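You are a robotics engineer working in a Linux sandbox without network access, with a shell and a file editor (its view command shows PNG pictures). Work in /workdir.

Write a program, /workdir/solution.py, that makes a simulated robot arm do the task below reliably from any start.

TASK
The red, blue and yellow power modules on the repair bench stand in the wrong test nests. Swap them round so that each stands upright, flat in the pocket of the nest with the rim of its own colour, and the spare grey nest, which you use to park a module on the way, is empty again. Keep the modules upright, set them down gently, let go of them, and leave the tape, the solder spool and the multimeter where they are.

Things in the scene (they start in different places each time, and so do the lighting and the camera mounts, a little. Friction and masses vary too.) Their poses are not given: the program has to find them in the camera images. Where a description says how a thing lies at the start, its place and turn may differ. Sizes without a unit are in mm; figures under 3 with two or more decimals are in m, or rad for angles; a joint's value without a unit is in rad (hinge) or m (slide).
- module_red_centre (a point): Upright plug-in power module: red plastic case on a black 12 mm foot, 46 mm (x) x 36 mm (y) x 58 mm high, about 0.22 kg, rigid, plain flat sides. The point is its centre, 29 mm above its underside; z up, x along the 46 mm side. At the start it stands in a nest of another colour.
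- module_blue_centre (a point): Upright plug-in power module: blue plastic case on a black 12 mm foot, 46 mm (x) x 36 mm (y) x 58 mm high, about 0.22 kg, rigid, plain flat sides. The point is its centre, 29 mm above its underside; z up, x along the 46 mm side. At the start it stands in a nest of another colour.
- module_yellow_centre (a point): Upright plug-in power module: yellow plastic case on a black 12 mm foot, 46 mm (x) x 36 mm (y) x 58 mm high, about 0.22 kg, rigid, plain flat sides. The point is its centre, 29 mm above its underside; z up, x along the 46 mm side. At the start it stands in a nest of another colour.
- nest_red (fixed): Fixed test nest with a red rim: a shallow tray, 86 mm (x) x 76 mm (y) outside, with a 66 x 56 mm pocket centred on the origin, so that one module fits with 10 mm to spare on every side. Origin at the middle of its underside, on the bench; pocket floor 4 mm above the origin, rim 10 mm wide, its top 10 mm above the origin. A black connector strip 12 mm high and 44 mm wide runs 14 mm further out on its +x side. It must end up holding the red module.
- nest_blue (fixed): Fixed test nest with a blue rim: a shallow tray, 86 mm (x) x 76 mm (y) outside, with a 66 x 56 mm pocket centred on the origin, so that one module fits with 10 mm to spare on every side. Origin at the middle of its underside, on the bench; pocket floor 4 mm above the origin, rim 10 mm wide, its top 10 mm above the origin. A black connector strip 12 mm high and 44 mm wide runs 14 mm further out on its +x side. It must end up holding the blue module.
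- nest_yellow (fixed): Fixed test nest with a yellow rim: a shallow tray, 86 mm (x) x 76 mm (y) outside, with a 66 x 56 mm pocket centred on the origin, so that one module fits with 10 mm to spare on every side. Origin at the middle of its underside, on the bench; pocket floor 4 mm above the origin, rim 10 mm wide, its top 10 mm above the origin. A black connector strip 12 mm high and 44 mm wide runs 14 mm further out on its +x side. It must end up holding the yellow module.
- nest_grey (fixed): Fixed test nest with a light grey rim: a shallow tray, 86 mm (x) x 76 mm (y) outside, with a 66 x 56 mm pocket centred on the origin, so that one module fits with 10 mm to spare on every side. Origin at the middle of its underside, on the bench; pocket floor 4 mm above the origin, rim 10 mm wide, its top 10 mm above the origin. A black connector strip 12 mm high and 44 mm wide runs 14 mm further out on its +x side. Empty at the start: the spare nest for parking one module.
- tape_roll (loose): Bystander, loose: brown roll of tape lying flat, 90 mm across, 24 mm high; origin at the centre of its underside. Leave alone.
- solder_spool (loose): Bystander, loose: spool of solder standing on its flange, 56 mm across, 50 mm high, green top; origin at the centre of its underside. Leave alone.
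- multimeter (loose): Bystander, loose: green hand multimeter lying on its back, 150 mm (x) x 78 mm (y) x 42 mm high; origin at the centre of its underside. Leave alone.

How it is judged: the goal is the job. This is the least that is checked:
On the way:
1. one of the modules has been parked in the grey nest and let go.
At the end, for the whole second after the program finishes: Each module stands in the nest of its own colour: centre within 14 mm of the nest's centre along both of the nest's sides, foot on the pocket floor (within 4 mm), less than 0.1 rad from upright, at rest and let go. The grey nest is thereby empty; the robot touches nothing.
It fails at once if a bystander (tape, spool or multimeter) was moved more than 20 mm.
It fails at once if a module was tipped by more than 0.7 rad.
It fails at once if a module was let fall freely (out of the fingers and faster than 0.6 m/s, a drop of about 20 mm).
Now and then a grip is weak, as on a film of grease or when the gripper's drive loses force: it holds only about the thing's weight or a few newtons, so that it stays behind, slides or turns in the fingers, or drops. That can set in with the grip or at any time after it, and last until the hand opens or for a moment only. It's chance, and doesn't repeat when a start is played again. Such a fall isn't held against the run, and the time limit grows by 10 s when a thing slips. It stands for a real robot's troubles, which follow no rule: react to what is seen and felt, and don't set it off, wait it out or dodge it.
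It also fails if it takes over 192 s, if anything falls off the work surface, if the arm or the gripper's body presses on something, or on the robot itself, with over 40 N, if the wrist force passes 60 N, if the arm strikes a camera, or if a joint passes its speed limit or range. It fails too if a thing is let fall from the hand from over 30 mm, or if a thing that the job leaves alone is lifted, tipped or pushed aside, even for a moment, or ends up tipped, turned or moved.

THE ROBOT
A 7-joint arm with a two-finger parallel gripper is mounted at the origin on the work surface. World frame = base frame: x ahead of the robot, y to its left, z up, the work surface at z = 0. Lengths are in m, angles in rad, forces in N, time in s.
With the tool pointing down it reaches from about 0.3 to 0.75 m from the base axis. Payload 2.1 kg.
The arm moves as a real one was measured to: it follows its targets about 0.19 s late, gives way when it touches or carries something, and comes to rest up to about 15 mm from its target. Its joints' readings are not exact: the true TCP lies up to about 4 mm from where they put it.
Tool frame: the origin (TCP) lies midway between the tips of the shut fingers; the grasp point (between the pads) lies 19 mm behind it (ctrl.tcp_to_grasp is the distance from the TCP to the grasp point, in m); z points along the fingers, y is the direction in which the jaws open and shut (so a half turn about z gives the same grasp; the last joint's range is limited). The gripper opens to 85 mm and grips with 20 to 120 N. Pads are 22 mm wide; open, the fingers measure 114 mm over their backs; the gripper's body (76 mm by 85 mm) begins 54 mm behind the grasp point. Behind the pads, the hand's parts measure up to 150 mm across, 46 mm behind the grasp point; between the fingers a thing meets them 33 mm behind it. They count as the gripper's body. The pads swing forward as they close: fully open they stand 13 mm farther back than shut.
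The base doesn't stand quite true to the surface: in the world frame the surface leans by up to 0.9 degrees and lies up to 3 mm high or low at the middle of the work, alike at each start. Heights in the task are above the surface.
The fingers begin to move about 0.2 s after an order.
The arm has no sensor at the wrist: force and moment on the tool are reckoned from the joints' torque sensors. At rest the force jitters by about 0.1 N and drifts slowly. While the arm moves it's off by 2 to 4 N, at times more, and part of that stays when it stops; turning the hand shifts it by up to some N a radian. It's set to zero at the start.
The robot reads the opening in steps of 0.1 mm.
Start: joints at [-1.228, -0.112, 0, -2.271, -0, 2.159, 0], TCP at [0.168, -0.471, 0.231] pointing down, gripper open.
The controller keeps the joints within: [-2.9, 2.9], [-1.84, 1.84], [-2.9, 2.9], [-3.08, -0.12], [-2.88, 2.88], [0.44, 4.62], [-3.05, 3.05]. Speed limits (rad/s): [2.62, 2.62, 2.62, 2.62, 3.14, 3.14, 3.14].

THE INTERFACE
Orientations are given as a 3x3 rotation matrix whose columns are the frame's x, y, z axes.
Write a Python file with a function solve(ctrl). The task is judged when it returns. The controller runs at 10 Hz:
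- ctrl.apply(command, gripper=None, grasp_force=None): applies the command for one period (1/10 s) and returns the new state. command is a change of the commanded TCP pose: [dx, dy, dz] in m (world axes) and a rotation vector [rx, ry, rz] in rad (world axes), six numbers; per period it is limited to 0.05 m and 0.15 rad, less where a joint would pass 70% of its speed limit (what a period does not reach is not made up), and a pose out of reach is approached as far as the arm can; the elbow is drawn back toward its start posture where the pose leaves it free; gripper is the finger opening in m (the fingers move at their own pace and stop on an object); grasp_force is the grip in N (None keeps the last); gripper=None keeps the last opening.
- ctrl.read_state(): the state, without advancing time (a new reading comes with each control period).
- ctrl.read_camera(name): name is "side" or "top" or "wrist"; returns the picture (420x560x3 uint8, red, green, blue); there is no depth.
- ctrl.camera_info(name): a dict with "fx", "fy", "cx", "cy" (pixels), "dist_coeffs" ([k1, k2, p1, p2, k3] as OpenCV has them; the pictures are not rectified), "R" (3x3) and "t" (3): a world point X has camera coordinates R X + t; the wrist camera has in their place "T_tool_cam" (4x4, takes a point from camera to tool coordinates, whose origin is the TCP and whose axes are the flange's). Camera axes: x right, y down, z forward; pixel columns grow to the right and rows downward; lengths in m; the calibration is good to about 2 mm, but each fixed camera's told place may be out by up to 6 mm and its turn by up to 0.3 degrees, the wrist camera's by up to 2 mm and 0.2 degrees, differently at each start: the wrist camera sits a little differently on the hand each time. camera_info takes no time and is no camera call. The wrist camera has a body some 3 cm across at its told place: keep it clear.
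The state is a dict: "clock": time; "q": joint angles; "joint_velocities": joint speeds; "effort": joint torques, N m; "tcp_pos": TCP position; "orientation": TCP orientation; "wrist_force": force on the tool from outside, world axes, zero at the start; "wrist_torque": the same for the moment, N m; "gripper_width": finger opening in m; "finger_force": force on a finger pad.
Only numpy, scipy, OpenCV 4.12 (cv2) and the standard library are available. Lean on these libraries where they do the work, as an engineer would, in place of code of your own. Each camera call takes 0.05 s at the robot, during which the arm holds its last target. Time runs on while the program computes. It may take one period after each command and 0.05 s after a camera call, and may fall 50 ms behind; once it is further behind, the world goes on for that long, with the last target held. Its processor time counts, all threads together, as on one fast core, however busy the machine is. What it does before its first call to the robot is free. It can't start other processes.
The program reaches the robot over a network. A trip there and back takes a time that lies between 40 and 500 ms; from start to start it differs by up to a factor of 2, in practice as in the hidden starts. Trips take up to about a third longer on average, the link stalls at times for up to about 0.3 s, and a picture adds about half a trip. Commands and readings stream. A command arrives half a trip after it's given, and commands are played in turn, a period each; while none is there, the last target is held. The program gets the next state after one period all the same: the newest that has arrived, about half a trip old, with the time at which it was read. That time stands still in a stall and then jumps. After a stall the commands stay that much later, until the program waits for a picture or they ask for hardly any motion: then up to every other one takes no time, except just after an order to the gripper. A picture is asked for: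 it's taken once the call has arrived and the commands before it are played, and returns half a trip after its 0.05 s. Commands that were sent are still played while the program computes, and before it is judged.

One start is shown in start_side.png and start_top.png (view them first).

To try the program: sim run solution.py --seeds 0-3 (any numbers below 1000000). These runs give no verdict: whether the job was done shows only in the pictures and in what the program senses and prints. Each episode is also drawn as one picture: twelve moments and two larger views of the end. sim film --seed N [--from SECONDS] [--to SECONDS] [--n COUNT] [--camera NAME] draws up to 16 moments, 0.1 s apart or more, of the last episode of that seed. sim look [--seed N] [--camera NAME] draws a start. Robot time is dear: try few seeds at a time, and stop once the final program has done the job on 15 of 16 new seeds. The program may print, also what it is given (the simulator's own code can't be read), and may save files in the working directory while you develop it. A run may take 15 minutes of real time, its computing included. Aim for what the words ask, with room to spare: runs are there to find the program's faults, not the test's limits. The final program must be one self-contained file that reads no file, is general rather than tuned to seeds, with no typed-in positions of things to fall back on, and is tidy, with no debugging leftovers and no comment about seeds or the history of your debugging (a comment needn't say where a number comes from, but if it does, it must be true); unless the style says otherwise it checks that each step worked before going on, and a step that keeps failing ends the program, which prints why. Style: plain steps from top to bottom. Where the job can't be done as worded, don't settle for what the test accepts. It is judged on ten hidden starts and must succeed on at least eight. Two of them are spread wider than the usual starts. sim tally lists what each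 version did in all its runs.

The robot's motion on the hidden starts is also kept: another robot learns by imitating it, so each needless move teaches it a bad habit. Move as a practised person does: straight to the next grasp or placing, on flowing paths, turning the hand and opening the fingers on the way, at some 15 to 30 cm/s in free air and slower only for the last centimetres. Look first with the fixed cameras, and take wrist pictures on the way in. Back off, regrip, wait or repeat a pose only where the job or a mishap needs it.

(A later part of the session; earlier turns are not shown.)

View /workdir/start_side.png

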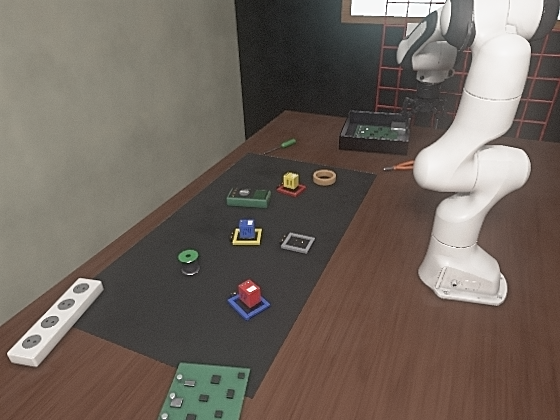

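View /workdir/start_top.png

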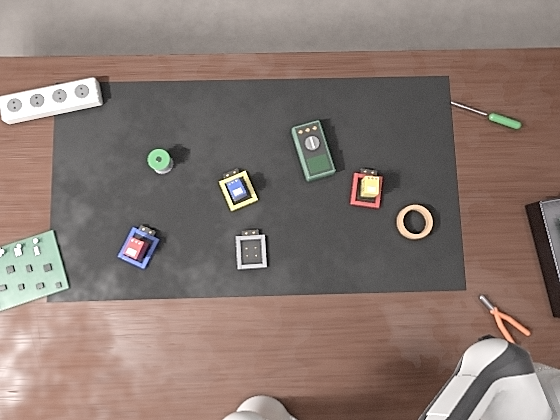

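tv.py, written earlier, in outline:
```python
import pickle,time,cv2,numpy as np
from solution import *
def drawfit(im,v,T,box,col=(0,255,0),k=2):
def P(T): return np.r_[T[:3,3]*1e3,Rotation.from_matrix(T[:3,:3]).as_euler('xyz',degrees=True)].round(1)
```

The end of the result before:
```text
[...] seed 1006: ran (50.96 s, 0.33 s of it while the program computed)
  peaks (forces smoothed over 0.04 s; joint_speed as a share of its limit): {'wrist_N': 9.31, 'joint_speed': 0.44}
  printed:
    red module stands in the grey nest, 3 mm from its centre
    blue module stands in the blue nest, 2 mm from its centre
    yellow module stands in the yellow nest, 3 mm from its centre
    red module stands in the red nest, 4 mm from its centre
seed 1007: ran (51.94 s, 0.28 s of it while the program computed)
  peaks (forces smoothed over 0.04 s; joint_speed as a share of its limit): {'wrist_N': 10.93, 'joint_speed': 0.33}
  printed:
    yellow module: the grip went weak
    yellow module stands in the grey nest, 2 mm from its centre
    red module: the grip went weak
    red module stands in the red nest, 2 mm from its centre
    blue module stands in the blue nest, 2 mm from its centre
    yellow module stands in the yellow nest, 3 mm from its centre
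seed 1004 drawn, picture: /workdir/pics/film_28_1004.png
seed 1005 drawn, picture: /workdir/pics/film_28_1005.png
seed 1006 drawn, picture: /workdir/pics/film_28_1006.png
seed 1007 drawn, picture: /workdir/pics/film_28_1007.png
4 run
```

```bash
cd /workdir; cat > ends.py <<'E'
import cv2,numpy as np,glob,sys
I=[cv2.imread(sorted(glob.glob('pics/film_*_%d.png'%s))[-1])[675:] for s in range(int(sys.argv[1]),int(sys.argv[1])+8)]
I=[np.hstack([i[:,130:500],cv2.resize(i[60:330,680:1100],(700,i.shape[0]),interpolation=cv2.INTER_CUBIC)]) for i in I]
cv2.imwrite('m.png',np.vstack([np.hstack(I[i:i+2]) for i in range(0,8,2)]))
E
python3 ends.py 1000; sim tally | tail -3
python3 - <<'E'
from tv import *
import glob
for f in glob.glob('data/r[0-9]*.pkl'):
    log,pics,fits=pickle.load(open(f,'rb'));k=fits[-1][0]
    if not fits[-1][2] or pics[k][3]['gripper_width']<.05:continue
    N=fits[-1][3];M=max((x for x in fits if x[0]==k and not x[2]),key=lambda x:x[4]);v=View(pics[k][1],pics[k][2],TT(pics[k][3]))
    top=transform(M[3],np.array([0,0,.058]));G=upright(M[3],N);G[:2,3]=top[:2]
    print(P(np.linalg.inv(N@SEAT)@M[3]),P(np.linalg.inv(N@SEAT)@v.fit(M[1],CASE,G,FLAT)[0]))
E
```

View /workdir/m.png

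```text
version 7, dev.py: 4 runs, on seeds 9-12; peak wrist force 10 N, highest fall 0 mm, largest shift of a thing to be left alone 0 mm
version 8, dev.py: 4 runs, on seeds 108,122-123,133; peak wrist force 10 N, highest fall 0 mm, largest shift of a thing to be left alone 0 mm
version 9, solution.py as it stands: 8 runs, on seeds 1000-1007; peak wrist force 11 N, highest fall 0 mm, largest shift of a thing to be left alone 0 mm
[ 1.  -3.6 -0.8 -2.3  0.5 -1.3] [ 1.3 -1.4 -0.   0.   0.  -1.2]
[ 6.  -1.3 -3.  -1.7 -0.3  0.7] [ 5.   0.1 -0.   0.   0.   0.8]
[ 3.4  1.9  1.6 -0.3 -0.4  0.6] [3.4 2.2 0.  0.  0.  0.8]
[-0.8 -2.7 -1.8 -1.4  1.3 -0.9] [-0.2 -1.3  0.   0.   0.  -1.3]
[ 3.5 -0.8 -3.3 -1.5 -0.6  0.5] [2.1 0.6 0.  0.  0.  0.9]
[ 2.1 -0.6 -3.7 -0.6  0.8  0.6] [ 1.9 -0.3  0.   0.   0.   0.2]
[ 3.7  1.2  0.1 -0.9 -0.4  2.2] [3.5 2.  0.  0.  0.  2.2]
[ 1.6 -2.3  2.4 -2.1 -0.2  0.7] [ 1.8 -0.3 -0.   0.   0.   0.5]
[ 3.5 -0.6 -0.3 -0.7  0.1  0.5] [ 3.5 -0.1  0.   0.   0.   0.4]
```

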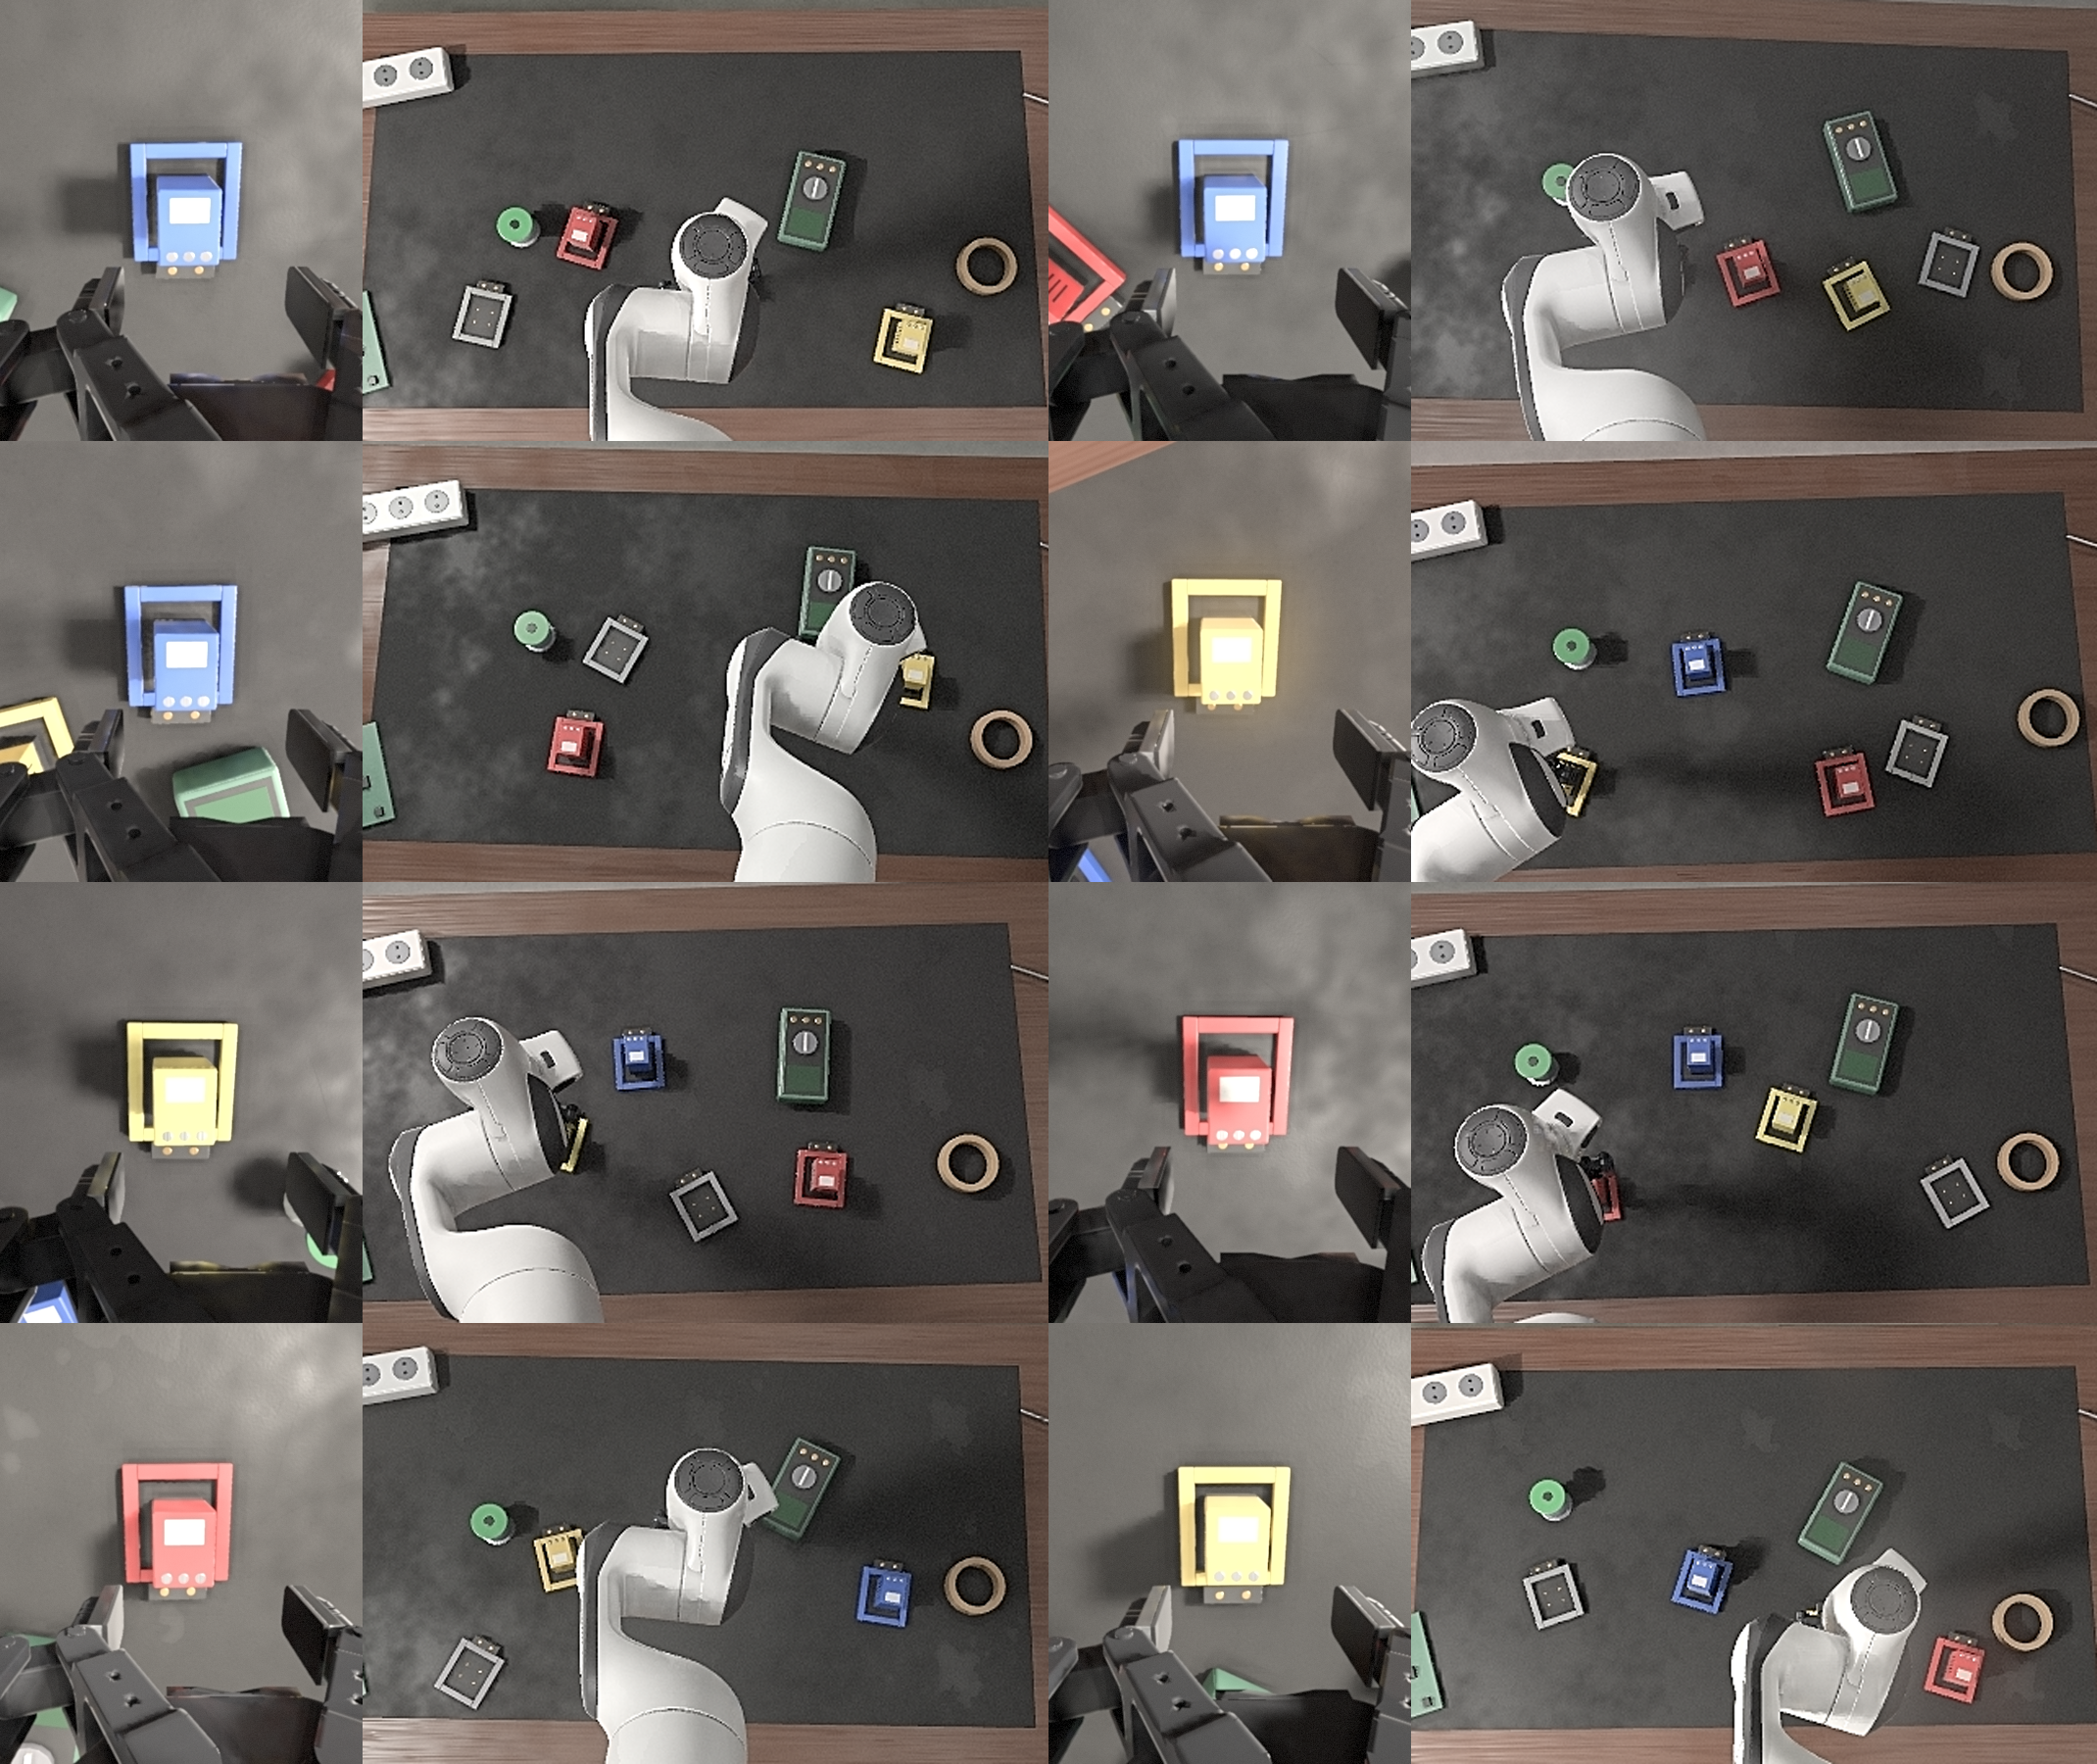

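```bash
cd /workdir; sim run solution.py --seeds 1008-1011 | grep -v drawn; sim run solution.py --seeds 1012-1015 | grep -v drawn; python3 ends.py 1008; sim tally
```

View /workdir/m.png

```text
seed 1008: ran (47.48 s, 0.57 s of it while the program computed)
  peaks (forces smoothed over 0.04 s; joint_speed as a share of its limit): {'wrist_N': 9.48, 'joint_speed': 0.46}
  printed:
    blue module stands in the grey nest, 4 mm from its centre
    yellow module stands in the yellow nest, 4 mm from its centre
    red module stands in the red nest, 2 mm from its centre
    blue module stands in the blue nest, 4 mm from its centre
seed 1009: ran (49.36 s, 0.39 s of it while the program computed)
  peaks (forces smoothed over 0.04 s; joint_speed as a share of its limit): {'wrist_N': 9.39, 'joint_speed': 0.39}
  printed:
    yellow module stands in the grey nest, 3 mm from its centre
    red module stands in the red nest, 0 mm from its centre
    blue module stands in the blue nest, 1 mm from its centre
    yellow module stands in the yellow nest, 6 mm from its centre
seed 1010: ran (48.28 s, 0.34 s of it while the program computed)
  peaks (forces smoothed over 0.04 s; joint_speed as a share of its limit): {'wrist_N': 8.4, 'joint_speed': 0.26}
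  printed:
    yellow module stands in the grey nest, 2 mm from its centre
    red module stands in the red nest, 2 mm from its centre
    blue module stands in the blue nest, 1 mm from its centre
    yellow module stands in the yellow nest, 5 mm from its centre
seed 1011: ran (52.13 s, 0.47 s of it while the program computed)
  peaks (forces smoothed over 0.04 s; joint_speed as a share of its limit): {'wrist_N': 9.66, 'joint_speed': 0.32}
  printed:
    blue module stands in the grey nest, 4 mm from its centre
    yellow module stands in the yellow nest, 3 mm from its centre
    red module stands in the red nest, 0 mm from its centre
    blue module stands in the blue nest, 5 mm from its centre
4 run
seed 1012: ran (55.38 s, 0.28 s of it while the program computed)
  peaks (forces smoothed over 0.04 s; joint_speed as a share of its limit): {'wrist_N': 10.0, 'joint_speed': 0.34}
  printed:
    blue module stands in the grey nest, 2 mm from its centre
    yellow module: the grip went weak
    yellow module stands in the yellow nest, 2 mm from its centre
    red module stands in the red nest, 3 mm from its centre
    blue module stands in the blue nest, 5 mm from its centre
seed 1013: ran (45.54 s, 0.41 s of it while the program computed)
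  peaks (forces smoothed over 0.04 s; joint_speed as a share of its limit): {'wrist_N': 11.59, 'joint_speed': 0.37}
  printed:
    blue module stands in the grey nest, 3 mm from its centre
    yellow module stands in the yellow nest, 3 mm from its centre
    red module stands in the red nest, 2 mm from its centre
    blue module stands in the blue nest, 3 mm from its centre
seed 1014: ran (52.36 s, 0.41 s of it while the program computed)
  peaks (forces smoothed over 0.04 s; joint_speed as a share of its limit): {'wrist_N': 8.89, 'joint_speed': 0.38}
  printed:
    blue module stands in the grey nest, 2 mm from its centre
    yellow module stands in the yellow nest, 1 mm from its centre
    red module stands in the red nest, 2 mm from its centre
    blue module stands in the blue nest, 5 mm from its centre
seed 1015: ran (63.45 s, 0.88 s of it while the program computed)
  peaks (forces smoothed over 0.04 s; joint_speed as a share of its limit): {'wrist_N': 9.43, 'joint_speed': 0.44}
  printed:
    red module stands in the grey nest, 3 mm from its centre
    blue module stands in the blue nest, 2 mm from its centre
    yellow module stands in the yellow nest, 2 mm from its centre
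    stopped: the red module isn't seen standing where it was lost; it may have toppled
4 run
version 1, probe.py: 2 runs, on seeds 0-1; peak wrist force 0 N, highest fall 0 mm, largest shift of a thing to be left alone 0 mm
version 2, proto.py: 1 runs, on seeds 1; peak wrist force 11 N, highest fall 0 mm, largest shift of a thing to be left alone 0 mm
version 3, dev.py: 2 runs, on seeds 1-2; peak wrist force 9 N, highest fall 0 mm, largest shift of a thing to be left alone 0 mm
version 4, dev.py: 4 runs, on seeds 2-5; peak wrist force 11 N, highest fall 0 mm, largest shift of a thing to be left alone 0 mm
version 5, dev_drop.py: 2 runs, on seeds 6-7; peak wrist force 19 N, highest fall 61 mm, largest shift of a thing to be left alone 14 mm
version 6, dev_weak.py: 1 runs, on seeds 8; peak wrist force 10 N, highest fall 0 mm, largest shift of a thing to be left alone 0 mm
version 7, dev.py: 4 runs, on seeds 9-12; peak wrist force 10 N, highest fall 0 mm, largest shift of a thing to be left alone 0 mm
version 8, dev.py: 4 runs, on seeds 108,122-123,133; peak wrist force 10 N, highest fall 0 mm, largest shift of a thing to be left alone 0 mm
version 9, solution.py as it stands: 16 runs, on seeds 1000-1015; peak wrist force 12 N, highest fall 0 mm, largest shift of a thing to be left alone 0 mm
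```

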